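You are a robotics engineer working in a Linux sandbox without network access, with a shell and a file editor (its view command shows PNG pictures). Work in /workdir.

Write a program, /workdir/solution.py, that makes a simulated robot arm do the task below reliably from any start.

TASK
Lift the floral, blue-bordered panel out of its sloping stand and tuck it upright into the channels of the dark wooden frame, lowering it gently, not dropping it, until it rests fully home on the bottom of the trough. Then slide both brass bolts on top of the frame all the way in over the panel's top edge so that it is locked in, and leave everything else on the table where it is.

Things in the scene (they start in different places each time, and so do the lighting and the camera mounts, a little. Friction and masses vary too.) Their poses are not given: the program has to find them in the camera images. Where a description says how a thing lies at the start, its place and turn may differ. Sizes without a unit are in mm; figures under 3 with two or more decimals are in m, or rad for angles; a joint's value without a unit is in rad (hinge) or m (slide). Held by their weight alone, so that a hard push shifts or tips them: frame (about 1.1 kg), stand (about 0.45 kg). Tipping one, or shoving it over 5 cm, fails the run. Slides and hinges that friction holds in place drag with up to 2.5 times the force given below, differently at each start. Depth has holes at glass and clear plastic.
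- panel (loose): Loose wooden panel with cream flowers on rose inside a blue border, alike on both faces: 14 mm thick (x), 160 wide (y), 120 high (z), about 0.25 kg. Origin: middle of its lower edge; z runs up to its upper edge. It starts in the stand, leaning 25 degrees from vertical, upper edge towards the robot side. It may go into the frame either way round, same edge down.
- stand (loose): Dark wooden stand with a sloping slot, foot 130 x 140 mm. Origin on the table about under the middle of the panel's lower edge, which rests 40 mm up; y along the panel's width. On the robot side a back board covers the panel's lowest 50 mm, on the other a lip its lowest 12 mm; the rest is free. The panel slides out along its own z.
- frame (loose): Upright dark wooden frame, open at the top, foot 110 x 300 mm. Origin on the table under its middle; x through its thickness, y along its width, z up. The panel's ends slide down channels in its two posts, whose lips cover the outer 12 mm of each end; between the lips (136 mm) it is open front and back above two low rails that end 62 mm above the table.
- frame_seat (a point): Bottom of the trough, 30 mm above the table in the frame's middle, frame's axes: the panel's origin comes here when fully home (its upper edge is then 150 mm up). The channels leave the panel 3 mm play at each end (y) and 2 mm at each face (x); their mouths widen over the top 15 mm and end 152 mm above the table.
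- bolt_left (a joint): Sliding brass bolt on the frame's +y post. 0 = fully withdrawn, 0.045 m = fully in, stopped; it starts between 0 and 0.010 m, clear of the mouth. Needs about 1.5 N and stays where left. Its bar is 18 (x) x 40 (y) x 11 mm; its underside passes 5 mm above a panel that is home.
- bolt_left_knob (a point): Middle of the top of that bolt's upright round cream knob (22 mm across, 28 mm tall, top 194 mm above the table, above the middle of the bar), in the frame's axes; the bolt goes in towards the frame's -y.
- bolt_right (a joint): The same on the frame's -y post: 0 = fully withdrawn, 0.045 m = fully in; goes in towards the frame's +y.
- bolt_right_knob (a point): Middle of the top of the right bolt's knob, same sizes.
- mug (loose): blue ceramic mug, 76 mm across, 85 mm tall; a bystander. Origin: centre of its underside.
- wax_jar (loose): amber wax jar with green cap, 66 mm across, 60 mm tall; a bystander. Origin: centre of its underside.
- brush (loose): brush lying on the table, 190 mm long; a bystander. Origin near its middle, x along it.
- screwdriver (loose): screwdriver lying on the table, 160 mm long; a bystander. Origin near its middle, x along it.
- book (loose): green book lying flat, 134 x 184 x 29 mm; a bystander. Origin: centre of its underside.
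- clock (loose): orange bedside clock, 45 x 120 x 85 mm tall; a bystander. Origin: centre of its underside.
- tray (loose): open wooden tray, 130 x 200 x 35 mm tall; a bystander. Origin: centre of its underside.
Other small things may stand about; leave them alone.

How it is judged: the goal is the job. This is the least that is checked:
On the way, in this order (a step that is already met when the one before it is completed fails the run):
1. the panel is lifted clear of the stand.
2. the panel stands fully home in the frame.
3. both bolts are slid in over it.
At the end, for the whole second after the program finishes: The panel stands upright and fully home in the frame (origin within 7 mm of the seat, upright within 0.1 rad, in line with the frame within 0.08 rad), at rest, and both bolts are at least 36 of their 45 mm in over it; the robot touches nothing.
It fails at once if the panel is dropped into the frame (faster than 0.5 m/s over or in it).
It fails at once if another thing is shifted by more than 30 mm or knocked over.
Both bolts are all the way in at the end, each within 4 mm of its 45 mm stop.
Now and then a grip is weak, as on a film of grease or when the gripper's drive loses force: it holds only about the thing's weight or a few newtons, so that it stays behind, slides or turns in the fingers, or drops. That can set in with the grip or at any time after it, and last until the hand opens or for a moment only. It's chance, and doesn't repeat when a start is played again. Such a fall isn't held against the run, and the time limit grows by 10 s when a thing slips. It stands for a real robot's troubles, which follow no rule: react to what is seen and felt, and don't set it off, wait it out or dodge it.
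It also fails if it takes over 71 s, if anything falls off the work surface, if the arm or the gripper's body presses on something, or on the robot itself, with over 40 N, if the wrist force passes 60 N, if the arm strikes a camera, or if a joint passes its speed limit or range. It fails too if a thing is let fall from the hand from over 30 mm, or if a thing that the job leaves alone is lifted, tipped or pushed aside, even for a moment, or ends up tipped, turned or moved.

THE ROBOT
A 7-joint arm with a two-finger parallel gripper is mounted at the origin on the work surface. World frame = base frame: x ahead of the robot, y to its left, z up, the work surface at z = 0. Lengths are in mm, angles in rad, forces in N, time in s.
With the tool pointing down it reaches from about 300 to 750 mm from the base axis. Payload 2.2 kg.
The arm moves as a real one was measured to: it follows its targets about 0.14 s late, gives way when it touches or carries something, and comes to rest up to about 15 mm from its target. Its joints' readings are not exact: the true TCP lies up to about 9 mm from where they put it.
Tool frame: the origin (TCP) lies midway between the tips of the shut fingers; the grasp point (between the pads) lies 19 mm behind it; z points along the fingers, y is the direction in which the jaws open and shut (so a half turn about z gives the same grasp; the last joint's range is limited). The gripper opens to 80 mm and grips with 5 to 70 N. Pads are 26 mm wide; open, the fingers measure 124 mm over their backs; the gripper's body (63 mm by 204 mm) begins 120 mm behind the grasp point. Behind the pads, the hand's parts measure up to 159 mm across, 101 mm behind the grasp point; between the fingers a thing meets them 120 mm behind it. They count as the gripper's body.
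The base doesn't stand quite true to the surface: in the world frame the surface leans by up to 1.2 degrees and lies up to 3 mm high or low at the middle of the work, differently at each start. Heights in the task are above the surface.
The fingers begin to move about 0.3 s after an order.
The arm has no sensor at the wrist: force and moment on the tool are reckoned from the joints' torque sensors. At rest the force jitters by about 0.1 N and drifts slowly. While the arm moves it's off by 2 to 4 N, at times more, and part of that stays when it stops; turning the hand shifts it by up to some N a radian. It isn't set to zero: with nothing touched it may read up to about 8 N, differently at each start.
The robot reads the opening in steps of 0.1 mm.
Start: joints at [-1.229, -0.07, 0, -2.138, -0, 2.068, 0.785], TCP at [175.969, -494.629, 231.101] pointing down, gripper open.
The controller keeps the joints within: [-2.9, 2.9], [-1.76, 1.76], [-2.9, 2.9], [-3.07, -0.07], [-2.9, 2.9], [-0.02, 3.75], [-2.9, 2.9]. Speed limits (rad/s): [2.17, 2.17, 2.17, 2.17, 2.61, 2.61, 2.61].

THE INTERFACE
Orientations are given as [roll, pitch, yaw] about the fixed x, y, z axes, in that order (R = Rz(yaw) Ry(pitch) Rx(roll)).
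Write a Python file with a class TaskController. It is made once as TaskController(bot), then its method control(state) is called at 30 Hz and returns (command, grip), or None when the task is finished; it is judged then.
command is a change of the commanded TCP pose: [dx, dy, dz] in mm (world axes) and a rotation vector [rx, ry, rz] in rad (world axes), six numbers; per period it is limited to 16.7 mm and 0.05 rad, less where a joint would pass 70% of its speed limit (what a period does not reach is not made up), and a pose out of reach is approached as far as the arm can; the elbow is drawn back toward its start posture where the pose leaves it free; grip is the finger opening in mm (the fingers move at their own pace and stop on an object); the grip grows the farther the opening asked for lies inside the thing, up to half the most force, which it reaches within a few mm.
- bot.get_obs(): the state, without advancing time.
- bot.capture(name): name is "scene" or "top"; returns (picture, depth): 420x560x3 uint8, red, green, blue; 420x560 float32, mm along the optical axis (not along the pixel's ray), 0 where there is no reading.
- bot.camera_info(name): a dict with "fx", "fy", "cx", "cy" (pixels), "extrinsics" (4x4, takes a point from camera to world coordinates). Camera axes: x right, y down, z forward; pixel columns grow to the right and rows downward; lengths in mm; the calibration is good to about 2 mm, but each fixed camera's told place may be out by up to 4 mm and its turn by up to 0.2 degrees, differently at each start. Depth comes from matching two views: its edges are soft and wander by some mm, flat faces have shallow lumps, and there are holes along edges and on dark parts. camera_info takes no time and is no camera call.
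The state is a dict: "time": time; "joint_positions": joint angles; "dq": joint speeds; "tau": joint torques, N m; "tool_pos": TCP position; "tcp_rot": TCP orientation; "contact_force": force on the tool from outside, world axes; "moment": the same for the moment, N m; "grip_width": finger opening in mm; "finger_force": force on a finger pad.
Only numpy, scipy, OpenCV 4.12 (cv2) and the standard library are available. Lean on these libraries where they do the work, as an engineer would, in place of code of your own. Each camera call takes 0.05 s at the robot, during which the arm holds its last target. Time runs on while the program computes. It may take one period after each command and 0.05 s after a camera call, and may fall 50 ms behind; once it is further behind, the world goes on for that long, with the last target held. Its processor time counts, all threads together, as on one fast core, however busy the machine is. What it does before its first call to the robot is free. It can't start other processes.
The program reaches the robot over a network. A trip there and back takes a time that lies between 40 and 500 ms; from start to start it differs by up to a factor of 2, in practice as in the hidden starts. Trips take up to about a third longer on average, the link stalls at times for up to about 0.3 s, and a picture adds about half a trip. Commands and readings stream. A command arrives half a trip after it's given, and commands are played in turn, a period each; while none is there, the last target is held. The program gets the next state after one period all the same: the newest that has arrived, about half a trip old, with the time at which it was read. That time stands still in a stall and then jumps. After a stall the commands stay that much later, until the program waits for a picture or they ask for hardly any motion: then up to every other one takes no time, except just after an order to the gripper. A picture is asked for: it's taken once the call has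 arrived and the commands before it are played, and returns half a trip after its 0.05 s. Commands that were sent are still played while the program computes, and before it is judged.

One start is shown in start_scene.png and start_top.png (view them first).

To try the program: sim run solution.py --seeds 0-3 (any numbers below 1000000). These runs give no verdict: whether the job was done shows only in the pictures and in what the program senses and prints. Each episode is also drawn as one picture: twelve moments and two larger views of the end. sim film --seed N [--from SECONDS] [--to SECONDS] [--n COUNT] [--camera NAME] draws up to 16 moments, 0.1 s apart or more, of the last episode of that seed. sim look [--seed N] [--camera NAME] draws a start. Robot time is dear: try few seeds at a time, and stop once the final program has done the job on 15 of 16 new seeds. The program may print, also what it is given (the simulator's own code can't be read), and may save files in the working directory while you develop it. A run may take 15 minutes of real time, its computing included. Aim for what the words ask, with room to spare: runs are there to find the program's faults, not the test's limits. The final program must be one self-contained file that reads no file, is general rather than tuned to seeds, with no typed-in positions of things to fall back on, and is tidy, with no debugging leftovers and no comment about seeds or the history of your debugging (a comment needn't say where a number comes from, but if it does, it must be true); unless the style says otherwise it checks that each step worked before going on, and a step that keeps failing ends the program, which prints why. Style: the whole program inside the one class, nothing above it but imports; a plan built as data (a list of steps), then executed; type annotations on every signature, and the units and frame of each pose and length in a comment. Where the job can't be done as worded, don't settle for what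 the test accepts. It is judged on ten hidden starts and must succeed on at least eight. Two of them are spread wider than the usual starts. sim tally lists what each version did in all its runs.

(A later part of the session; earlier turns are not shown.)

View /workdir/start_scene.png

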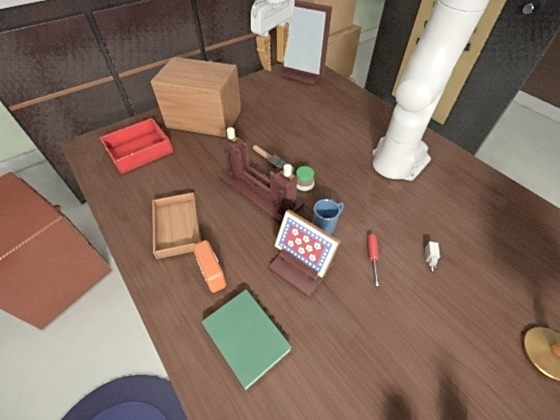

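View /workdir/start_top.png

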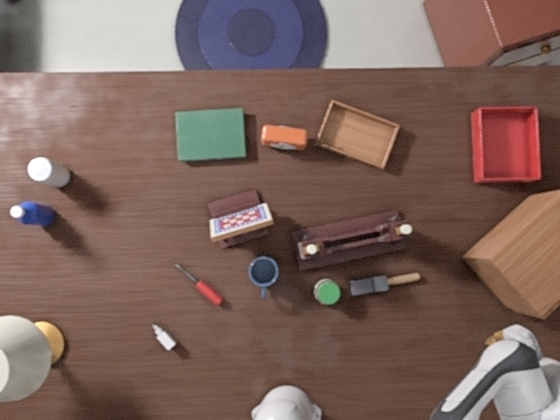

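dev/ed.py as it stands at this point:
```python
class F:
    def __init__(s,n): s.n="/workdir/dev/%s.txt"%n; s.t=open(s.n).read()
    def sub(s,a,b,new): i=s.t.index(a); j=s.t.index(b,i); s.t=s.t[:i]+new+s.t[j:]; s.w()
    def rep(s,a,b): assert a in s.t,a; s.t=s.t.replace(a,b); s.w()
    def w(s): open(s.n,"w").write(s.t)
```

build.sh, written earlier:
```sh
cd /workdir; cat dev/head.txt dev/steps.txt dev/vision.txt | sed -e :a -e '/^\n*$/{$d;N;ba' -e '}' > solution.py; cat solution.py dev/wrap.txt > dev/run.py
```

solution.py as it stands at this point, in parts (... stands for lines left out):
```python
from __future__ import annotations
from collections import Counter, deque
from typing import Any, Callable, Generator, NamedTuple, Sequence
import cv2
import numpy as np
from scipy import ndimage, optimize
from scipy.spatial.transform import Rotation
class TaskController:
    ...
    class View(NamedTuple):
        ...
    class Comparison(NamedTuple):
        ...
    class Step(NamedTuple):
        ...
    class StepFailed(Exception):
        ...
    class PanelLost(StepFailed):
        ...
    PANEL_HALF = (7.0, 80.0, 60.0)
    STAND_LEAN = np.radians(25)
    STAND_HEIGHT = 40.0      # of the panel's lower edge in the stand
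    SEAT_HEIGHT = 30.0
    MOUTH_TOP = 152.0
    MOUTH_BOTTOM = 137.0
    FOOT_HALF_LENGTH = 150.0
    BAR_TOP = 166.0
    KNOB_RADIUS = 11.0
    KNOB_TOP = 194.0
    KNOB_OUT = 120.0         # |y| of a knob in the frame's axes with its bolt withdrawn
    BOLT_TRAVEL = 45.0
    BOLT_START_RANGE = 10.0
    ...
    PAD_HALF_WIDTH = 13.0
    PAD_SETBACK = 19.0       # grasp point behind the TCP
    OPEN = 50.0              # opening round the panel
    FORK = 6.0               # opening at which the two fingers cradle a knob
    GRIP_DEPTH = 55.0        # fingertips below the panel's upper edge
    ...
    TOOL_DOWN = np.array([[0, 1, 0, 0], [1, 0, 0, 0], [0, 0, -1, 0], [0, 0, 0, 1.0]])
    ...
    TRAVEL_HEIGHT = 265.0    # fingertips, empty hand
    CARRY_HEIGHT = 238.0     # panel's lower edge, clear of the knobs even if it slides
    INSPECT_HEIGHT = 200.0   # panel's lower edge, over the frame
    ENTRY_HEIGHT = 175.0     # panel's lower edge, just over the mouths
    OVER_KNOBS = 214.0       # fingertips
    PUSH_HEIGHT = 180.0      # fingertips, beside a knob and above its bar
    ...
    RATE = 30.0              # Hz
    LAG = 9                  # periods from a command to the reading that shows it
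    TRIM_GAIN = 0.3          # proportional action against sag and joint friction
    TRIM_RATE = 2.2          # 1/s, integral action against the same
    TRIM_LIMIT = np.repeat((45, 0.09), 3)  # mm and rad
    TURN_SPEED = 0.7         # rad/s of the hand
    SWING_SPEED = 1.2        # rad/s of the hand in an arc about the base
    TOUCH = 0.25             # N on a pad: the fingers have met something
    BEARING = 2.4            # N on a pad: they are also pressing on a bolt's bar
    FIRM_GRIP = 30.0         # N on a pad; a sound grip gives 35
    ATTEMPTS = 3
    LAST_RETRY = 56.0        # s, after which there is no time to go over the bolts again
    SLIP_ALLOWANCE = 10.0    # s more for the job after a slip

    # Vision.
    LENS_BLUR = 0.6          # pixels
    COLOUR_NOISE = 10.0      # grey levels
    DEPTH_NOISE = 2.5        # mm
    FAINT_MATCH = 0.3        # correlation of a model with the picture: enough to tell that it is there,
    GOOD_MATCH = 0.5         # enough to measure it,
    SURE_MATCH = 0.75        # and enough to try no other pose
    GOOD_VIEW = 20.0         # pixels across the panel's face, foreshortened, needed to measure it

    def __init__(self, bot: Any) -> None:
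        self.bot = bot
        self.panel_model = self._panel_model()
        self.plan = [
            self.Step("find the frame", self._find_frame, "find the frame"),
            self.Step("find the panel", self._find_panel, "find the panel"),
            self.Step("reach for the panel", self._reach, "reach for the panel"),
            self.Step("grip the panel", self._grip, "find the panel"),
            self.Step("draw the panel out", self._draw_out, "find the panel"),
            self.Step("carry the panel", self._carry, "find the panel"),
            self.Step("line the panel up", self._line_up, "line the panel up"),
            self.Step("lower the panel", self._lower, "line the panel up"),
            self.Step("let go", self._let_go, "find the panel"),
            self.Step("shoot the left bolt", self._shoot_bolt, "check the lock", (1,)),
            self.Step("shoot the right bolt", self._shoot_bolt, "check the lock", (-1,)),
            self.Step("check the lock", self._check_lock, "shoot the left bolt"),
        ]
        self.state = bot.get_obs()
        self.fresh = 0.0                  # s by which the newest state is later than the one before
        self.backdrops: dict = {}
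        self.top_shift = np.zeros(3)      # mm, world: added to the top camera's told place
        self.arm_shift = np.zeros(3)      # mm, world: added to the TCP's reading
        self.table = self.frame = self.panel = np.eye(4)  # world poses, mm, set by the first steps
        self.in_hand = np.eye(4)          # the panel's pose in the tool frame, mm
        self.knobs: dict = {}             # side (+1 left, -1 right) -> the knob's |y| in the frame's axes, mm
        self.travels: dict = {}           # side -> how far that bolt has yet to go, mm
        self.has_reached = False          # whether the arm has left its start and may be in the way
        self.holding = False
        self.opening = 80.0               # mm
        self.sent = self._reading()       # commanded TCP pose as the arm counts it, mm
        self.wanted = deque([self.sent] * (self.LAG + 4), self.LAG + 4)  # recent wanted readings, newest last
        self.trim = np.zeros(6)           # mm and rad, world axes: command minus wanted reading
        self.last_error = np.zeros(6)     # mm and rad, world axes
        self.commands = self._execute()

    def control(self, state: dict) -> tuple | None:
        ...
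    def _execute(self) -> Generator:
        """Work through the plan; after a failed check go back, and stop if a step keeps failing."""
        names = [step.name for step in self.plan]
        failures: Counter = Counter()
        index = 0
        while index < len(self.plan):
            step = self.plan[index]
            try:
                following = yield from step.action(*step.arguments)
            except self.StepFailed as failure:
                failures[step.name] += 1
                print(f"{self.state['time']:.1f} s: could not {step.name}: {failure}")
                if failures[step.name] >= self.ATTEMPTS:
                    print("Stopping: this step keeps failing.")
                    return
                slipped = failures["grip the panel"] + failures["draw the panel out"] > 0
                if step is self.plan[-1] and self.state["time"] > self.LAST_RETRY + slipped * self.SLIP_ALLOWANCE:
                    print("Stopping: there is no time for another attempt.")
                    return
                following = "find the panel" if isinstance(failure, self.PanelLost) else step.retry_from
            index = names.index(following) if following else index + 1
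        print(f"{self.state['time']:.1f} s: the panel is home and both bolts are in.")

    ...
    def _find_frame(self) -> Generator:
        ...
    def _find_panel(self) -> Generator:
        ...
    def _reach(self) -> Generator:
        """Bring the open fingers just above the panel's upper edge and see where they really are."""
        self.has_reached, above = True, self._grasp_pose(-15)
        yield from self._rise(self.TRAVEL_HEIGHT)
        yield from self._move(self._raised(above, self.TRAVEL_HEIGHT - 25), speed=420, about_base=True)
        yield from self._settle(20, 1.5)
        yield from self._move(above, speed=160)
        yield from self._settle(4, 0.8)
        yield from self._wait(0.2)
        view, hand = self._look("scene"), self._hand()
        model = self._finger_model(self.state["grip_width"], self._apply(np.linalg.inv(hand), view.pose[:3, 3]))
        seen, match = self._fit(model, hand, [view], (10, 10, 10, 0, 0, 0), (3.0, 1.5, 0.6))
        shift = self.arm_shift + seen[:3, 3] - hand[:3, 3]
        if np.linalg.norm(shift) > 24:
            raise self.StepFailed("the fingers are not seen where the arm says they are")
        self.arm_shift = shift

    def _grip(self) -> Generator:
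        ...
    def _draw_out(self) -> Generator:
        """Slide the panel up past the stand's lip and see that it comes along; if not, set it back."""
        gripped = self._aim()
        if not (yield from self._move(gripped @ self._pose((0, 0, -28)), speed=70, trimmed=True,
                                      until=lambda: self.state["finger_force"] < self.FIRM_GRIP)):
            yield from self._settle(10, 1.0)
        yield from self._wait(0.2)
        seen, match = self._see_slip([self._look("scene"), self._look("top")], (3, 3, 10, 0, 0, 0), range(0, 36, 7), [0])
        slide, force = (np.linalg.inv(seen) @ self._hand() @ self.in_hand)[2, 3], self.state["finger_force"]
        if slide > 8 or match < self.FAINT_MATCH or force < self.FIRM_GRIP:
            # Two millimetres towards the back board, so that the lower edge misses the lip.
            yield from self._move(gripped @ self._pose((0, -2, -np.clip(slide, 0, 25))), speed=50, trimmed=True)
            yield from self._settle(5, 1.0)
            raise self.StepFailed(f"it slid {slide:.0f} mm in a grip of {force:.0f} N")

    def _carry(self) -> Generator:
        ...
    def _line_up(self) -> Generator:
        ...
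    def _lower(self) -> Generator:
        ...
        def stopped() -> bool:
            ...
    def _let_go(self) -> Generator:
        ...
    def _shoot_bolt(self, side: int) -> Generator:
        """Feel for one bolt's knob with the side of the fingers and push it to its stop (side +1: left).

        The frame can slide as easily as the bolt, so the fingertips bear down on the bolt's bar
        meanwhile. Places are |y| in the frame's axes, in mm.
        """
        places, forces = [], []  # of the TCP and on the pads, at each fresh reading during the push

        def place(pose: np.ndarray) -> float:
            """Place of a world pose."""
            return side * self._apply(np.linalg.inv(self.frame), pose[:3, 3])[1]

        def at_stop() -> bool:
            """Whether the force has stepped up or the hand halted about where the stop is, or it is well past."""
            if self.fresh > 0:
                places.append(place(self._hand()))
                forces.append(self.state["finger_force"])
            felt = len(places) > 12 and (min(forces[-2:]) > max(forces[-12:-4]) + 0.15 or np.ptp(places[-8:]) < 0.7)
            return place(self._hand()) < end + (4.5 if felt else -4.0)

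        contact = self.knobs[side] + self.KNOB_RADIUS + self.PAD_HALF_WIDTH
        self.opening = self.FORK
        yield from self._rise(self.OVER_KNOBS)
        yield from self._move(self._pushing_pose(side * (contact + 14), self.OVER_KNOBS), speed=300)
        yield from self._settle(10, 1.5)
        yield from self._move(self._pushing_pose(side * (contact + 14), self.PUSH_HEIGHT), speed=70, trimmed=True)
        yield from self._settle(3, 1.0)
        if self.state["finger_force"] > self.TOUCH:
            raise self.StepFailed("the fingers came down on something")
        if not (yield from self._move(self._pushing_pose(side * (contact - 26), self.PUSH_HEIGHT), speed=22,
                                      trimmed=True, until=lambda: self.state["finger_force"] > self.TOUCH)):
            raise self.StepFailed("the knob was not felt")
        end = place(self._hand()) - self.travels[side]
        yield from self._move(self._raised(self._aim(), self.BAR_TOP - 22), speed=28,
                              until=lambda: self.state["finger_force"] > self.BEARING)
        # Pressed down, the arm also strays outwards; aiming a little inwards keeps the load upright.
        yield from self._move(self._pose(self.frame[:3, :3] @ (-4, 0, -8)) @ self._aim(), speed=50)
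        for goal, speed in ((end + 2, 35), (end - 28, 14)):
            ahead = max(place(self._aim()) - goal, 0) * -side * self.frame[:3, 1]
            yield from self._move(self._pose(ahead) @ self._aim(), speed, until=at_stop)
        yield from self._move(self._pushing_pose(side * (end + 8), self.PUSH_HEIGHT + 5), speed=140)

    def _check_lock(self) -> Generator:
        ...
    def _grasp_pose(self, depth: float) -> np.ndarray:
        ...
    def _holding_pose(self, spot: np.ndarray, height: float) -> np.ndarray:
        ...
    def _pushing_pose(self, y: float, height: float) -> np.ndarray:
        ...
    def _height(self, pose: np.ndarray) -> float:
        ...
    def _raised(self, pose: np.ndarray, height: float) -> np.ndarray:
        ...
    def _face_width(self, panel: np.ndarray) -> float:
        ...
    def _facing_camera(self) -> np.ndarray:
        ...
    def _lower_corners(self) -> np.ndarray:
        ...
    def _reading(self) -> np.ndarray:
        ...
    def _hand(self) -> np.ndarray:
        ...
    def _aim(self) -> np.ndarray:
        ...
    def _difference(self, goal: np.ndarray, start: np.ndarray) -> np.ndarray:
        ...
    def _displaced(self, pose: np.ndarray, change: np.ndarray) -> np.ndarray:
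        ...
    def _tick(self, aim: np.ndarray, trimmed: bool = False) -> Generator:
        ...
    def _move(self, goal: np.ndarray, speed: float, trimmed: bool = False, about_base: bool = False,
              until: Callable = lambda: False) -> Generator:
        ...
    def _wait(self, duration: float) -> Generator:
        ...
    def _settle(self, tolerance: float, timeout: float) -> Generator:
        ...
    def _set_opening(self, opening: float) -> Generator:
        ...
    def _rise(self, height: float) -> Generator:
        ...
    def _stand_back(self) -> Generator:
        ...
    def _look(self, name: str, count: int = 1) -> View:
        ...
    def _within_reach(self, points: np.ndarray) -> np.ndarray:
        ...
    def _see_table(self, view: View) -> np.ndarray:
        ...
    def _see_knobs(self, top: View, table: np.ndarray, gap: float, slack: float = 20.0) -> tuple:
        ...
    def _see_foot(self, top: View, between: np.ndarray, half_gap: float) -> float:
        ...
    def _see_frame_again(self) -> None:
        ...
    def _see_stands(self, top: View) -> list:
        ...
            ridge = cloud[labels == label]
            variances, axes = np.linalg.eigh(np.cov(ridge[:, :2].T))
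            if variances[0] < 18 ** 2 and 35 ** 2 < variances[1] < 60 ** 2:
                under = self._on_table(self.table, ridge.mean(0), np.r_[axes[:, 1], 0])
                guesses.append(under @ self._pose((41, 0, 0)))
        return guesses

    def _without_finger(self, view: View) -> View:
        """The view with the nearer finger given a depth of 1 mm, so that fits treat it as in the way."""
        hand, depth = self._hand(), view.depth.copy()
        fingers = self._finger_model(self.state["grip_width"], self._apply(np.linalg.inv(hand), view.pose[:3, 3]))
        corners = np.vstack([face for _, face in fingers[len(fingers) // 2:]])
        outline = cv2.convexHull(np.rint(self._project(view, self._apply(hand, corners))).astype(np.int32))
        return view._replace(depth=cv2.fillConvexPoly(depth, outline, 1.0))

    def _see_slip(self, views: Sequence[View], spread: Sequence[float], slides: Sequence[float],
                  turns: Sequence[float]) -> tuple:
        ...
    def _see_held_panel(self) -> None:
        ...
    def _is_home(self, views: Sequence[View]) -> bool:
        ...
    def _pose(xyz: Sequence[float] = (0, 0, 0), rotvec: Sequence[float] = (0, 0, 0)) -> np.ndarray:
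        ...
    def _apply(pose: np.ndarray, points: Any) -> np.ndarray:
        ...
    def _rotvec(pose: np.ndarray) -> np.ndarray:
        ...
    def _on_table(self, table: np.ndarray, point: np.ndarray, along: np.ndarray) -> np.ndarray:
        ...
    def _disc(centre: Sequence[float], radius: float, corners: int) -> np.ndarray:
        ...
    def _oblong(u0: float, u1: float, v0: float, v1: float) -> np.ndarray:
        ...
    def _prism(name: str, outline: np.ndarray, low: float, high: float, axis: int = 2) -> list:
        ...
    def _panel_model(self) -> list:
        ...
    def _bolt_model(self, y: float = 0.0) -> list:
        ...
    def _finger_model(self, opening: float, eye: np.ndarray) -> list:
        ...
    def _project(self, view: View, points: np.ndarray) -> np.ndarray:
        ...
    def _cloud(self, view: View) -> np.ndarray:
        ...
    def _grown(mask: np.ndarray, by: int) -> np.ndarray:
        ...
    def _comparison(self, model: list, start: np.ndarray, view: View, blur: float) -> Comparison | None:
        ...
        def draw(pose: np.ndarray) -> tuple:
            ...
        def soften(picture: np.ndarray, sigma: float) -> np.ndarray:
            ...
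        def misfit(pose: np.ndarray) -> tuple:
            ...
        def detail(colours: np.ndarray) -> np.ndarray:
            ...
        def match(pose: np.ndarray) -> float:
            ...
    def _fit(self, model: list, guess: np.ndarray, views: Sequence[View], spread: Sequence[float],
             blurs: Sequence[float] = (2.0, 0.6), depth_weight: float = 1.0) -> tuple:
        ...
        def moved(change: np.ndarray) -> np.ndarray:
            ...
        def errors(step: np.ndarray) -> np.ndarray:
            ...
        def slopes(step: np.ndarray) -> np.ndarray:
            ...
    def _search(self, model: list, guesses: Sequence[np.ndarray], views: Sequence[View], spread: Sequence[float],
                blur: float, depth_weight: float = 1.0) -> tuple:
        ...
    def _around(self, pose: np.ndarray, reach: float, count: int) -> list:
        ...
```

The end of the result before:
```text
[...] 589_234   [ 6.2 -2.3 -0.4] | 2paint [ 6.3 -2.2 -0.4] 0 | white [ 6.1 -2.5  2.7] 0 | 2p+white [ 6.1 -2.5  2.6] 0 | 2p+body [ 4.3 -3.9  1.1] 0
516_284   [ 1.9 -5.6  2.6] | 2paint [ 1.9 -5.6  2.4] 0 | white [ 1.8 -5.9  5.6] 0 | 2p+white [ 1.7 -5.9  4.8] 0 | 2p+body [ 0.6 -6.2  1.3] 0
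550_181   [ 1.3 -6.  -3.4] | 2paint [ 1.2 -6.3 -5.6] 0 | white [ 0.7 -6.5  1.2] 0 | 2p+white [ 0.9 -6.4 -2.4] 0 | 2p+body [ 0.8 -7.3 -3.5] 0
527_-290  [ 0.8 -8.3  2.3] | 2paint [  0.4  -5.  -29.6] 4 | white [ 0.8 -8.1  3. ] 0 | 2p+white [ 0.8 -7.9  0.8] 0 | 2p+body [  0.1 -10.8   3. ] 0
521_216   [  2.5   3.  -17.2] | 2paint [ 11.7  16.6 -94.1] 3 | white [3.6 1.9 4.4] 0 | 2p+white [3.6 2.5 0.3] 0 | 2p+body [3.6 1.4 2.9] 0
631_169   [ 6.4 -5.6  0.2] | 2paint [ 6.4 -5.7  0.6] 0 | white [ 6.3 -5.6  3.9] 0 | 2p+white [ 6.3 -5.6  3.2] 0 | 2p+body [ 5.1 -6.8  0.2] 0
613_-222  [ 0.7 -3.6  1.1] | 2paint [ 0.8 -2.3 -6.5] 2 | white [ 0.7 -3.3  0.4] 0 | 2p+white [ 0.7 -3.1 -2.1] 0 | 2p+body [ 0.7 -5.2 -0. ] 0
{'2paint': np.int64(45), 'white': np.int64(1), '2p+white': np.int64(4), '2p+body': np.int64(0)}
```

```bash
cd /workdir/dev; python3 - <<'E'
from ed import F
s=F("steps")
s.sub("        view, hand = self._look(\"scene\"), self._hand()\n        model","    def _grip",'''        self._see_fingers()

''')
s.rep("    def _without_finger(",'''    def _see_fingers(self) -> None:
        """Bring the arm's shift up to date from where the scene camera shows the open fingers."""
        view, hand = self._look("scene"), self._hand()
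        red, _, blue = np.moveaxis(view.colour, 2, 0)
        view = view._replace(depth=np.where(blue > np.maximum(0.8 * red, 130), self.IN_THE_WAY, view.depth))
        model = self._finger_model(self.state["grip_width"], self._apply(np.linalg.inv(hand), view.pose[:3, 3]))
        seen, _ = self._fit(model, hand, [view], (10, 10, 10, 0, 0, 0), (3.0, 1.5, 0.6))
        shift = self.arm_shift + seen[:3, 3] - hand[:3, 3]
        if np.linalg.norm(shift) > 24:
            raise self.StepFailed("the fingers are not seen where the arm says they are")
        self.arm_shift = shift

    def _without_finger(''')
s.rep("        red, _, blue = np.moveaxis(view.colour, 2, 0)\n        view = view._replace(depth=np.where(blue > np.maximum(0.8 * red, 130), self.IN_THE_WAY, view.depth))",
"        white_body = view.colour[..., 2] > np.maximum(0.8 * view.colour[..., 0], 130)\n        view = view._replace(depth=np.where(white_body, self.IN_THE_WAY, view.depth))")
s.rep("The view with the nearer finger given a depth of 1 mm, so that fits treat it as in the way.","The view with the nearer finger marked as in the way.")
s.rep("outline, 1.0))","outline, self.IN_THE_WAY))")
s.rep("""        contact = self.knobs[side] + self.KNOB_RADIUS + self.PAD_HALF_WIDTH
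""","""        if self.travels[side] < self.travels[-side] - 15:
            return  # on a second round, only the other bolt is out
        contact = self.knobs[side] + self.KNOB_RADIUS + self.PAD_HALF_WIDTH
        start = contact + (26 if self.failures["check the lock"] else 15)
""")
s.rep("side * (contact + 14)","side * start")
h=F("head")
h.rep("    FAINT_MATCH","    IN_THE_WAY = 1.0         # mm, a depth so near that fits leave the pixel out\n    FAINT_MATCH")
h.rep("        failures: Counter = Counter()\n","")
h.rep("failures[","self.failures[")
h.rep("        self.commands =","        self.failures: Counter = Counter()  # by step name\n        self.commands =")
E
cd ..; sh dev/build.sh; awk 'length>120{print FILENAME": "FNR": "length}' solution.py; sed -n 1,520p solution.py
```

```text
solution.py: 209: 121
solution.py: 243: 121
solution.py: 553: 121
from __future__ import annotations

from collections import Counter, deque
from typing import Any, Callable, Generator, NamedTuple, Sequence

import cv2
import numpy as np
from scipy import ndimage, optimize
from scipy.spatial.transform import Rotation


class TaskController:
    """Moves the panel from its stand into the frame and shoots both bolts over it.

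    Lengths are in mm, angles in rad, forces in N and times in s unless a comment says otherwise.
    Poses are 4x4 matrices. "World" means the base frame as the scene camera sees it: the top
    camera and the arm's own readings are each shifted to agree with that camera, so that their
    calibration errors drop out. The panel's pose is that of its centre, in the panel's axes.
    """

    class View(NamedTuple):
        """One look through a camera."""
        colour: np.ndarray    # rows x columns x RGB
        depth: np.ndarray     # mm along the optical axis, 0 where there is none
        backdrop: np.ndarray  # colour at the start, standing in for what lies behind a moved thing
        rays: np.ndarray      # each pixel's ray at unit depth, camera axes
        matrix: np.ndarray    # camera matrix, pixels
        pose: np.ndarray      # camera to world, mm

    class Comparison(NamedTuple):
        """Two functions of a model's world pose: its errors in one view, and how well it matches (up to 1)."""
        misfit: Callable
        match: Callable

    class Step(NamedTuple):
        """One entry of the plan. Its action yields commands and may return a step's name to skip to."""
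        name: str
        action: Callable
        retry_from: str
        arguments: tuple = ()

    class StepFailed(Exception):
        """A step's check did not pass."""

    class PanelLost(StepFailed):
        """The panel is no longer between the fingers."""

    # The things, each in its own axes (mm); heights are above the table.
    PANEL_HALF = (7.0, 80.0, 60.0)
    STAND_LEAN = np.radians(25)
    STAND_HEIGHT = 40.0      # of the panel's lower edge in the stand
    SEAT_HEIGHT = 30.0
    MOUTH_TOP = 152.0
    MOUTH_BOTTOM = 137.0
    FOOT_HALF_LENGTH = 150.0
    BAR_TOP = 166.0
    KNOB_RADIUS = 11.0
    KNOB_TOP = 194.0
    KNOB_OUT = 120.0         # |y| of a knob in the frame's axes with its bolt withdrawn
    BOLT_TRAVEL = 45.0
    BOLT_START_RANGE = 10.0

    # The hand (mm, tool frame).
    PAD_HALF_WIDTH = 13.0
    PAD_SETBACK = 19.0       # grasp point behind the TCP
    OPEN = 50.0              # opening round the panel
    FORK = 6.0               # opening at which the two fingers cradle a knob
    GRIP_DEPTH = 55.0        # fingertips below the panel's upper edge
    # The tool pointing down with its jaws along x, in the half turn that keeps the last joint mid-range.
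    TOOL_DOWN = np.array([[0, 1, 0, 0], [1, 0, 0, 0], [0, 0, -1, 0], [0, 0, 0, 1.0]])

    # Heights above the table (mm).
    TRAVEL_HEIGHT = 265.0    # fingertips, empty hand
    CARRY_HEIGHT = 238.0     # panel's lower edge, clear of the knobs even if it slides
    INSPECT_HEIGHT = 200.0   # panel's lower edge, over the frame
    ENTRY_HEIGHT = 175.0     # panel's lower edge, just over the mouths
    OVER_KNOBS = 214.0       # fingertips
    PUSH_HEIGHT = 180.0      # fingertips, beside a knob and above its bar

    # Control.
    RATE = 30.0              # Hz
    LAG = 9                  # periods from a command to the reading that shows it
    TRIM_GAIN = 0.3          # proportional action against sag and joint friction
    TRIM_RATE = 2.2          # 1/s, integral action against the same
    TRIM_LIMIT = np.repeat((45, 0.09), 3)  # mm and rad
    TURN_SPEED = 0.7         # rad/s of the hand
    SWING_SPEED = 1.2        # rad/s of the hand in an arc about the base
    TOUCH = 0.25             # N on a pad: the fingers have met something
    BEARING = 2.4            # N on a pad: they are also pressing on a bolt's bar
    FIRM_GRIP = 30.0         # N on a pad; a sound grip gives 35
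    ATTEMPTS = 3
    LAST_RETRY = 56.0        # s, after which there is no time to go over the bolts again
    SLIP_ALLOWANCE = 10.0    # s more for the job after a slip

    # Vision.
    LENS_BLUR = 0.6          # pixels
    COLOUR_NOISE = 10.0      # grey levels
    DEPTH_NOISE = 2.5        # mm
    IN_THE_WAY = 1.0         # mm, a depth so near that fits leave the pixel out
    FAINT_MATCH = 0.3        # correlation of a model with the picture: enough to tell that it is there,
    GOOD_MATCH = 0.5         # enough to measure it,
    SURE_MATCH = 0.75        # and enough to try no other pose
    GOOD_VIEW = 20.0         # pixels across the panel's face, foreshortened, needed to measure it

    def __init__(self, bot: Any) -> None:
        self.bot = bot
        self.panel_model = self._panel_model()
        self.plan = [
            self.Step("find the frame", self._find_frame, "find the frame"),
            self.Step("find the panel", self._find_panel, "find the panel"),
            self.Step("reach for the panel", self._reach, "reach for the panel"),
            self.Step("grip the panel", self._grip, "find the panel"),
            self.Step("draw the panel out", self._draw_out, "find the panel"),
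            self.Step("carry the panel", self._carry, "find the panel"),
            self.Step("line the panel up", self._line_up, "line the panel up"),
            self.Step("lower the panel", self._lower, "line the panel up"),
            self.Step("let go", self._let_go, "find the panel"),
            self.Step("shoot the left bolt", self._shoot_bolt, "check the lock", (1,)),
            self.Step("shoot the right bolt", self._shoot_bolt, "check the lock", (-1,)),
            self.Step("check the lock", self._check_lock, "shoot the left bolt"),
        ]
        self.state = bot.get_obs()
        self.fresh = 0.0                  # s by which the newest state is later than the one before
        self.backdrops: dict = {}
        self.top_shift = np.zeros(3)      # mm, world: added to the top camera's told place
        self.arm_shift = np.zeros(3)      # mm, world: added to the TCP's reading
        self.table = self.frame = self.panel = np.eye(4)  # world poses, mm, set by the first steps
        self.in_hand = np.eye(4)          # the panel's pose in the tool frame, mm
        self.knobs: dict = {}             # side (+1 left, -1 right) -> the knob's |y| in the frame's axes, mm
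        self.travels: dict = {}           # side -> how far that bolt has yet to go, mm
        self.has_reached = False          # whether the arm has left its start and may be in the way
        self.holding = False
        self.opening = 80.0               # mm
        self.sent = self._reading()       # commanded TCP pose as the arm counts it, mm
        self.wanted = deque([self.sent] * (self.LAG + 4), self.LAG + 4)  # recent wanted readings, newest last
        self.trim = np.zeros(6)           # mm and rad, world axes: command minus wanted reading
        self.last_error = np.zeros(6)     # mm and rad, world axes
        self.failures: Counter = Counter()  # by step name
        self.commands = self._execute()

    def control(self, state: dict) -> tuple | None:
        """Next TCP change (mm and rad, world axes) and opening (mm), or None when finished."""
        self.fresh = min(state["time"] - self.state["time"], 2 / self.RATE)
        self.state = state
        command = next(self.commands, None)
        return None if command is None else (command, self.opening)

    def _execute(self) -> Generator:
        """Work through the plan; after a failed check go back, and stop if a step keeps failing."""
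        names = [step.name for step in self.plan]
        index = 0
        while index < len(self.plan):
            step = self.plan[index]
            try:
                following = yield from step.action(*step.arguments)
            except self.StepFailed as failure:
                self.failures[step.name] += 1
                print(f"{self.state['time']:.1f} s: could not {step.name}: {failure}")
                if self.failures[step.name] >= self.ATTEMPTS:
                    print("Stopping: this step keeps failing.")
                    return
                slipped = self.failures["grip the panel"] + self.failures["draw the panel out"] > 0
                if step is self.plan[-1] and self.state["time"] > self.LAST_RETRY + slipped * self.SLIP_ALLOWANCE:
                    print("Stopping: there is no time for another attempt.")
                    return
                following = "find the panel" if isinstance(failure, self.PanelLost) else step.retry_from
            index = names.index(following) if following else index + 1
        print(f"{self.state['time']:.1f} s: the panel is home and both bolts are in.")

    # ------------------------------------------------------------------ steps

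    def _find_frame(self) -> Generator:
        """Find the table, the frame and its knobs, and bring the two cameras into agreement."""
        self.top_shift, self.backdrops = np.zeros(3), {}
        top, scene = self._look("top", 2), self._look("scene", 2)
        top_table, self.table = self._see_table(top), self._see_table(scene)
        between, half_gap = self._see_knobs(top, top_table, 2 * self.KNOB_OUT - self.BOLT_START_RANGE)
        off_centre = self._see_foot(top, between, half_gap)
        guesses = self._around(self._on_table(self.table, between[:3, 3], between[:3, 1]), 16, 9)
        seen, match = self._search(self._bolt_model(-half_gap) + self._bolt_model(half_gap), guesses, [scene],
                                   (5, 5, 0, 0, 0, 1), blur=1.0, depth_weight=0)
        if match < self.GOOD_MATCH:
            raise self.StepFailed("the scene camera does not show the knobs where the top camera does")
        self.top_shift = seen[:3, 3] - between[:3, 3]
        self.frame = self._on_table(self.table, self._apply(seen, (0, off_centre, 0)), seen[:3, 1] + between[:3, 1])
        self.knobs = {side: half_gap - side * off_centre for side in (1, -1)}
        self.travels = {side: y - self.KNOB_OUT + self.BOLT_TRAVEL for side, y in self.knobs.items()}
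        self.backdrops = {"top": top.colour, "scene": scene.colour}
        yield from ()

    def _find_panel(self) -> Generator:
        """Find the panel in its stand; after a slip it may instead have gone home in the frame."""
        self.holding, self.opening = False, self.OPEN
        retrying = self.has_reached
        if retrying:
            yield from self._stand_back()
        views = [self._look(name)._replace(backdrop=np.zeros((420, 560, 0), np.float32)) for name in ("top", "scene")]
        if retrying and self._is_home(views):
            return "shoot the left bolt"
        in_stand = (self._pose((0, 0, self.STAND_HEIGHT), (0, -self.STAND_LEAN, 0))
                    @ self._pose((0, 0, self.PANEL_HALF[2])))
        lip = self._prism("lip", self._oblong(7, 15, -60, 60), -self.PANEL_HALF[2] - 8, -self.PANEL_HALF[2] + 12)
        model = [(paint, self._apply(in_stand, corners)) for paint, corners in self.panel_model + lip]
        spread = (10, 10, 5, 3, 3, 5) if retrying else (10, 10, 0, 0, 0, 5)
        fits = [self._fit(model, guess, views, spread) for guess in self._see_stands(views[0])]
        stand, match = max(fits, key=lambda fit: fit[1], default=(self.table, 0.0))
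        self.panel = stand @ in_stand
        if match < self.GOOD_MATCH:
            raise self.StepFailed("it is not standing in the stand or the frame; a panel lying flat is too wide to grip")

    def _reach(self) -> Generator:
        """Bring the open fingers just above the panel's upper edge and see where they really are."""
        self.has_reached, above = True, self._grasp_pose(-15)
        yield from self._rise(self.TRAVEL_HEIGHT)
        yield from self._move(self._raised(above, self.TRAVEL_HEIGHT - 25), speed=420, about_base=True)
        yield from self._settle(20, 1.5)
        yield from self._move(above, speed=160)
        yield from self._settle(4, 0.8)
        yield from self._wait(0.2)
        self._see_fingers()

    def _grip(self) -> Generator:
        """Slide the fingers down over the panel's faces and shut them."""
        yield from self._move(self._grasp_pose(0), speed=80, trimmed=True)
        if (yield from self._move(self._grasp_pose(self.GRIP_DEPTH), speed=70, trimmed=True,
                                  until=lambda: self.state["finger_force"] > self.BEARING)):
            raise self.StepFailed("a finger came down on something")
        yield from self._settle(1.5, 1.2)
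        yield from self._set_opening(0)
        width, force = self.state["grip_width"], self.state["finger_force"]
        if abs(width - 2 * self.PANEL_HALF[0]) > 4 or force < self.FIRM_GRIP:
            raise self.StepFailed(f"the fingers shut to {width:.1f} mm with {force:.0f} N")
        self.holding = True
        self.in_hand = np.linalg.inv(self._hand()) @ self.panel

    def _draw_out(self) -> Generator:
        """Slide the panel up past the stand's lip and see that it comes along; if not, set it back."""
        gripped = self._aim()
        if not (yield from self._move(gripped @ self._pose((0, 0, -28)), speed=70, trimmed=True,
                                      until=lambda: self.state["finger_force"] < self.FIRM_GRIP)):
            yield from self._settle(10, 1.0)
        yield from self._wait(0.2)
        seen, match = self._see_slip([self._look("scene"), self._look("top")], (3, 3, 10, 0, 0, 0), range(0, 36, 7), [0])
        slide, force = (np.linalg.inv(seen) @ self._hand() @ self.in_hand)[2, 3], self.state["finger_force"]
        if slide > 8 or match < self.FAINT_MATCH or force < self.FIRM_GRIP:
            # Two millimetres towards the back board, so that the lower edge misses the lip.
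            yield from self._move(gripped @ self._pose((0, -2, -np.clip(slide, 0, 25))), speed=50, trimmed=True)
            yield from self._settle(5, 1.0)
            raise self.StepFailed(f"it slid {slide:.0f} mm in a grip of {force:.0f} N")

    def _carry(self) -> Generator:
        """Lift the panel clear, turning it upright, and take it over the frame."""
        panel = self._aim() @ self.in_hand
        upright = self._on_table(self.table, self._aim()[:3, 3], panel[:3, 1])
        yield from self._move(self._holding_pose(upright, self.CARRY_HEIGHT), speed=200)
        yield from self._move(self._holding_pose(self._facing_camera(), self.CARRY_HEIGHT), speed=300)

    def _line_up(self) -> Generator:
        """Measure the held panel against the frame and bring it square over the mouths."""
        yield from self._move(self._holding_pose(self._facing_camera(), self.INSPECT_HEIGHT), speed=80, trimmed=True)
        yield from self._wait(0.4)
        self._see_held_panel()
        for _ in range(self.ATTEMPTS):
            yield from self._move(self._holding_pose(self.frame, self.ENTRY_HEIGHT), speed=60, trimmed=True)
            yield from self._settle(2.0, 1.5)
            if self._face_width(self._hand() @ self.in_hand) > 0.8 * self.GOOD_VIEW:
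                yield from self._wait(0.2)
                self._see_held_panel()
            corners = self._lower_corners()
            if np.all(np.abs(corners[:, 0]) < 4) and abs(corners[:, 1].mean()) < 4 and np.ptp(corners[:, 2]) < 5:
                return
        raise self.StepFailed("it does not come to rest over the channels")

    def _lower(self) -> Generator:
        """Lower the panel until the hand feels it stop; lift it again if that is short of the seat."""
        lifts = []  # N, upward force on the hand in each period

        def stopped() -> bool:
            """Whether something has taken the panel's weight and a little more."""
            lifts.append(self.state["contact_force"][2])
            return np.median(lifts[-7:]) - np.mean(lifts[:25]) > 5.5

        # Below the mouths the channels steer the panel, and trimming would only fight them.
        for height, speed, trimmed in ((self.MOUTH_BOTTOM - 8, 27, True), (self.SEAT_HEIGHT + 8, 70, False),
                                       (self.SEAT_HEIGHT - 20, 30, False)):
            if (yield from self._move(self._holding_pose(self.frame, height), speed, trimmed, until=stopped)):
                break
        yield from self._wait(0.2)
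        short = self._lower_corners()[:, 2].mean() - self.SEAT_HEIGHT
        if short > 7:
            yield from self._move(self._holding_pose(self.frame, self.INSPECT_HEIGHT), speed=110)
            yield from self._wait(0.3)
            self._see_frame_again()
            raise self.StepFailed(f"it stopped {short:.0f} mm above the seat")
        if short > -5 and self.state["finger_force"] > self.FIRM_GRIP:
            self.arm_shift = self.arm_shift - short * self.table[:3, 2]  # the seat's height is known exactly

    def _let_go(self) -> Generator:
        """Ease off, open the fingers, rise clear and see that the panel stands home."""
        self.holding = False
        yield from self._move(self._raised(self._aim(), self._height(self._hand()) - 6), speed=60)
        yield from self._set_opening(40)
        yield from self._move(self._pushing_pose(0, self.OVER_KNOBS), speed=200)
        yield from self._wait(0.2)
        if not self._is_home([self._without_finger(self._look(name)) for name in ("scene", "top")]):
            raise self.StepFailed("the panel is not seen home in the frame")

    def _shoot_bolt(self, side: int) -> Generator:
        """Feel for one bolt's knob with the side of the fingers and push it to its stop (side +1: left).

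        The frame can slide as easily as the bolt, so the fingertips bear down on the bolt's bar
        meanwhile. Places are |y| in the frame's axes, in mm.
        """
        places, forces = [], []  # of the TCP and on the pads, at each fresh reading during the push

        def place(pose: np.ndarray) -> float:
            """Place of a world pose."""
            return side * self._apply(np.linalg.inv(self.frame), pose[:3, 3])[1]

        def at_stop() -> bool:
            """Whether the force has stepped up or the hand halted about where the stop is, or it is well past."""
            if self.fresh > 0:
                places.append(place(self._hand()))
                forces.append(self.state["finger_force"])
            felt = len(places) > 12 and (min(forces[-2:]) > max(forces[-12:-4]) + 0.15 or np.ptp(places[-8:]) < 0.7)
            return place(self._hand()) < end + (4.5 if felt else -4.0)

        if self.travels[side] < self.travels[-side] - 15:
            return  # on a second round, only the other bolt is out
        contact = self.knobs[side] + self.KNOB_RADIUS + self.PAD_HALF_WIDTH
        start = contact + (26 if self.failures["check the lock"] else 15)
        self.opening = self.FORK
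        yield from self._rise(self.OVER_KNOBS)
        yield from self._move(self._pushing_pose(side * start, self.OVER_KNOBS), speed=300)
        yield from self._settle(10, 1.5)
        yield from self._move(self._pushing_pose(side * start, self.PUSH_HEIGHT), speed=70, trimmed=True)
        yield from self._settle(3, 1.0)
        if self.state["finger_force"] > self.TOUCH:
            raise self.StepFailed("the fingers came down on something")
        if not (yield from self._move(self._pushing_pose(side * (contact - 26), self.PUSH_HEIGHT), speed=22,
                                      trimmed=True, until=lambda: self.state["finger_force"] > self.TOUCH)):
            raise self.StepFailed("the knob was not felt")
        end = place(self._hand()) - self.travels[side]
        yield from self._move(self._raised(self._aim(), self.BAR_TOP - 22), speed=28,
                              until=lambda: self.state["finger_force"] > self.BEARING)
        # Pressed down, the arm also strays outwards; aiming a little inwards keeps the load upright.
        yield from self._move(self._pose(self.frame[:3, :3] @ (-4, 0, -8)) @ self._aim(), speed=50)
        for goal, speed in ((end + 2, 35), (end - 28, 14)):
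            ahead = max(place(self._aim()) - goal, 0) * -side * self.frame[:3, 1]
            yield from self._move(self._pose(ahead) @ self._aim(), speed, until=at_stop)
        yield from self._move(self._pushing_pose(side * (end + 8), self.PUSH_HEIGHT + 5), speed=140)

    def _check_lock(self) -> Generator:
        """Stand back and see that the knobs are as close as their stops allow, with the panel under them."""
        yield from self._stand_back()
        top, closed = self._look("top", 2), self.KNOB_OUT - self.BOLT_TRAVEL
        between, half_gap = self._see_knobs(top, self.table, 2 * closed + self.BOLT_TRAVEL, self.BOLT_TRAVEL + 15)
        centre, short = self._apply(np.linalg.inv(self.frame), between[:3, 3])[1], 2 * (half_gap - closed)
        if short > 3.2:
            self.frame = between @ self._pose((0, -centre, 0))
            self.knobs = {side: half_gap + side * centre for side in (1, -1)}
            self.travels = {side: np.clip(self.knobs[side] - closed, 0, short) for side in (1, -1)}
            raise self.StepFailed(f"the bolts are together {short:.1f} mm short of their stops")
        self.frame, self.knobs, self.travels = between, {1: closed, -1: closed}, {1: 0, -1: 0}
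        if not self._is_home([top, self._look("scene")]):
            raise self.StepFailed("the panel is not seen under the bolts")

    # ------------------------------------------------------------------ poses for the hand

    def _grasp_pose(self, depth: float) -> np.ndarray:
        """World TCP pose astride the panel, the tips `depth` mm below its upper edge."""
        return self.panel @ self._pose((0, 0, self.PANEL_HALF[2] - depth)) @ self.TOOL_DOWN

    def _holding_pose(self, spot: np.ndarray, height: float) -> np.ndarray:
        """World TCP pose that holds the panel upright, its lower edge `height` mm over a world pose."""
        return spot @ self._pose((0, 0, height + self.PANEL_HALF[2])) @ np.linalg.inv(self.in_hand)

    def _pushing_pose(self, y: float, height: float) -> np.ndarray:
        """World TCP pose pointing down at (0, y, height), mm in the frame's axes."""
        return self.frame @ self._pose((0, y, height)) @ self.TOOL_DOWN

    def _height(self, pose: np.ndarray) -> float:
        """Height (mm) of a world pose above the table."""
        return self._apply(np.linalg.inv(self.table), pose[:3, 3])[2]

    def _raised(self, pose: np.ndarray, height: float) -> np.ndarray:
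        """A world pose moved straight up or down to `height` mm above the table."""
        return self._pose(self.table[:3, 2] * (height - self._height(pose))) @ pose

    def _face_width(self, panel: np.ndarray) -> float:
        """Pixels that the scene camera has across the outer face of a panel at a world pose (mm)."""
        info = self.bot.camera_info("scene")
        eye = self._apply(np.linalg.inv(panel), info["extrinsics"][:3, 3])
        return info["fx"] * 2 * np.mean(self.PANEL_HALF[1:]) * eye[0] / (eye @ eye)

    def _facing_camera(self) -> np.ndarray:
        """The frame's world pose, turned just enough for the scene camera to see a held panel's face."""
        spots = [self.frame @ self._pose(rotvec=(0, 0, turn)) for turn in np.radians(np.arange(0, 60, 3))]
        centre = self._pose((0, 0, self.INSPECT_HEIGHT + self.PANEL_HALF[2]))
        return max(spots, key=lambda spot: min(self._face_width(spot @ centre), self.GOOD_VIEW))

    def _lower_corners(self) -> np.ndarray:
        """The two ends of the held panel's lower edge, mm in the frame's axes."""
        _, half_y, half_z = self.PANEL_HALF
        return self._apply(np.linalg.inv(self.frame) @ self._hand() @ self.in_hand,
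                           [(0, half_y, -half_z), (0, -half_y, -half_z)])

    # ------------------------------------------------------------------ motion

    def _reading(self) -> np.ndarray:
        """TCP pose (mm, base frame) as the arm's joints report it."""
        return self._pose(self.state["tool_pos"], Rotation.from_euler("xyz", self.state["tcp_rot"]).as_rotvec())

    def _hand(self) -> np.ndarray:
        """World pose (mm) of the TCP."""
        return self._pose(self.arm_shift) @ self._reading()

    def _aim(self) -> np.ndarray:
        """World pose (mm) at which the TCP is wanted."""
        return self._pose(self.arm_shift) @ self.wanted[-1]

    def _difference(self, goal: np.ndarray, start: np.ndarray) -> np.ndarray:
        """Shift (mm) and turn (rad) from one pose to another, world axes."""
        return np.r_[goal[:3, 3] - start[:3, 3], self._rotvec(goal @ np.linalg.inv(start))]

    def _displaced(self, pose: np.ndarray, change: np.ndarray) -> np.ndarray:
        """A pose shifted (mm) and turned (rad) about its own origin, world axes."""
        result = self._pose(rotvec=change[3:]) @ pose
        result[:3, 3] = pose[:3, 3] + change[:3]
        return result

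    def _tick(self, aim: np.ndarray, trimmed: bool = False) -> Generator:
        """Command one period towards a world pose (mm), if asked trimming out the error across the path."""
        if self.holding and self.state["grip_width"] < self.PANEL_HALF[0]:
            raise self.PanelLost("it has slipped out of the fingers")
        self.wanted.append(self._pose(-self.arm_shift) @ aim)
        recent = self._difference(self.wanted[-1], self.wanted[0])
        travel = np.linalg.norm(recent[:3])
        if trimmed and travel < 45 and np.linalg.norm(recent[3:]) < 0.04:
            error = self._difference(self.wanted[-self.LAG], self._reading())
            if travel > 1.5:
                error[:3] -= recent[:3] * (recent[:3] @ error[:3]) / travel ** 2
            self.trim += self.TRIM_RATE * self.fresh * error + self.TRIM_GAIN * (error - self.last_error)
            self.last_error = error
        else:
            self.last_error = np.zeros(6)
        self.trim = np.clip(self.trim, -self.TRIM_LIMIT, self.TRIM_LIMIT)
        target = self._displaced(self.wanted[-1], self.trim)
        command, self.sent = self._difference(target, self.sent), target
        yield command

    def _move(self, goal: np.ndarray, speed: float, trimmed: bool = False, about_base: bool = False,
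              until: Callable = lambda: False) -> Generator:
        """Move to a world pose (mm) at up to `speed` mm/s, straight or in an arc about the base.

        Returns whether `until` cut the move short.
        """
        start = self._aim()
        swing = np.arctan2(goal[1, 3], goal[0, 3]) - np.arctan2(start[1, 3], start[0, 3]) if about_base else 0.0
        change = self._difference(self._pose(rotvec=(0, 0, -swing)) @ goal, start)
        length = np.hypot(np.linalg.norm(change[:3]), swing * np.hypot(*start[:2, 3]))
        turn = np.linalg.norm(change[3:]) + abs(swing)
        cruise = max(length / speed, turn / (self.SWING_SPEED if about_base else self.TURN_SPEED))
        ramp = np.hanning(int(min(5 + speed / 20, 20)))[1:-1]  # eases the start and the stop
        pace = np.convolve(np.ones(int(cruise * self.RATE) + 1), ramp)
        for share in np.cumsum(pace) / pace.sum():
            if until():
                return True
            aim = self._pose(rotvec=(0, 0, share * swing)) @ self._displaced(start, share * change)
            yield from self._tick(aim, trimmed)
        return False

    def _wait(self, duration: float) -> Generator:
        """Hold the present command."""
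        for _ in range(round(duration * self.RATE)):
            yield from self._tick(self._aim())

    def _settle(self, tolerance: float, timeout: float) -> Generator:
        """Trim until the TCP is within `tolerance` mm of its aim, or for `timeout` s after the lag."""
        for period in range(self.LAG + round(timeout * self.RATE)):
            error = self._difference(self._aim(), self._hand())
            if period >= self.LAG and max(np.linalg.norm(error[:3]), 100 * np.linalg.norm(error[3:])) < tolerance:
                break
            yield from self._tick(self._aim(), trimmed=True)

    def _set_opening(self, opening: float) -> Generator:
        """Order an opening (mm) and wait until the fingers reach it or have come to rest on something."""
        self.opening = opening
        widths = deque(maxlen=5)
        for _ in range(round(2 * self.RATE)):
            yield from self._tick(self._aim())
            if self.fresh > 0:
                widths.append(self.state["grip_width"])
            pressing = opening == 0 and self.state["finger_force"] > 0.5 and len(widths) == 5 and np.ptp(widths) < 0.3
            if pressing or abs(self.state["grip_width"] - opening) < 2:
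                return

    def _rise(self, height: float) -> Generator:
        """Lift the fingertips to at least `height` mm above the table."""
        goal = self._raised(self._aim(), height)
        if goal[2, 3] > self._aim()[2, 3] + 2:
            yield from self._move(goal, speed=200)

    def _stand_back(self) -> Generator:
        """Withdraw the fingers along their length and take the hand up and out of the cameras' way."""
        yield from self._set_opening(self.opening)
        below = self.OVER_KNOBS - self._height(self._aim())
        if below > 2:
            yield from self._move(self._aim() @ self._pose((0, 0, -min(below, 65))), speed=150)
        yield from self._rise(self.OVER_KNOBS + 15)
        bearing = np.arctan2(self._aim()[1, 3], self._aim()[0, 3])
        rest = self._pose(rotvec=(0, 0, bearing / 2)) @ self._pose((340, 0, self.TRAVEL_HEIGHT)) @ self.TOOL_DOWN
        yield from self._move(rest, speed=350)
        yield from self._wait(0.2)

    # ------------------------------------------------------------------ seeing

    def _look(self, name: str, count: int = 1) -> View:
        """The mean of some pictures from one camera; the arm's state is brought up to date with it."""
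        colours, depths = zip(*[self.bot.capture(name) for _ in range(count)])
```

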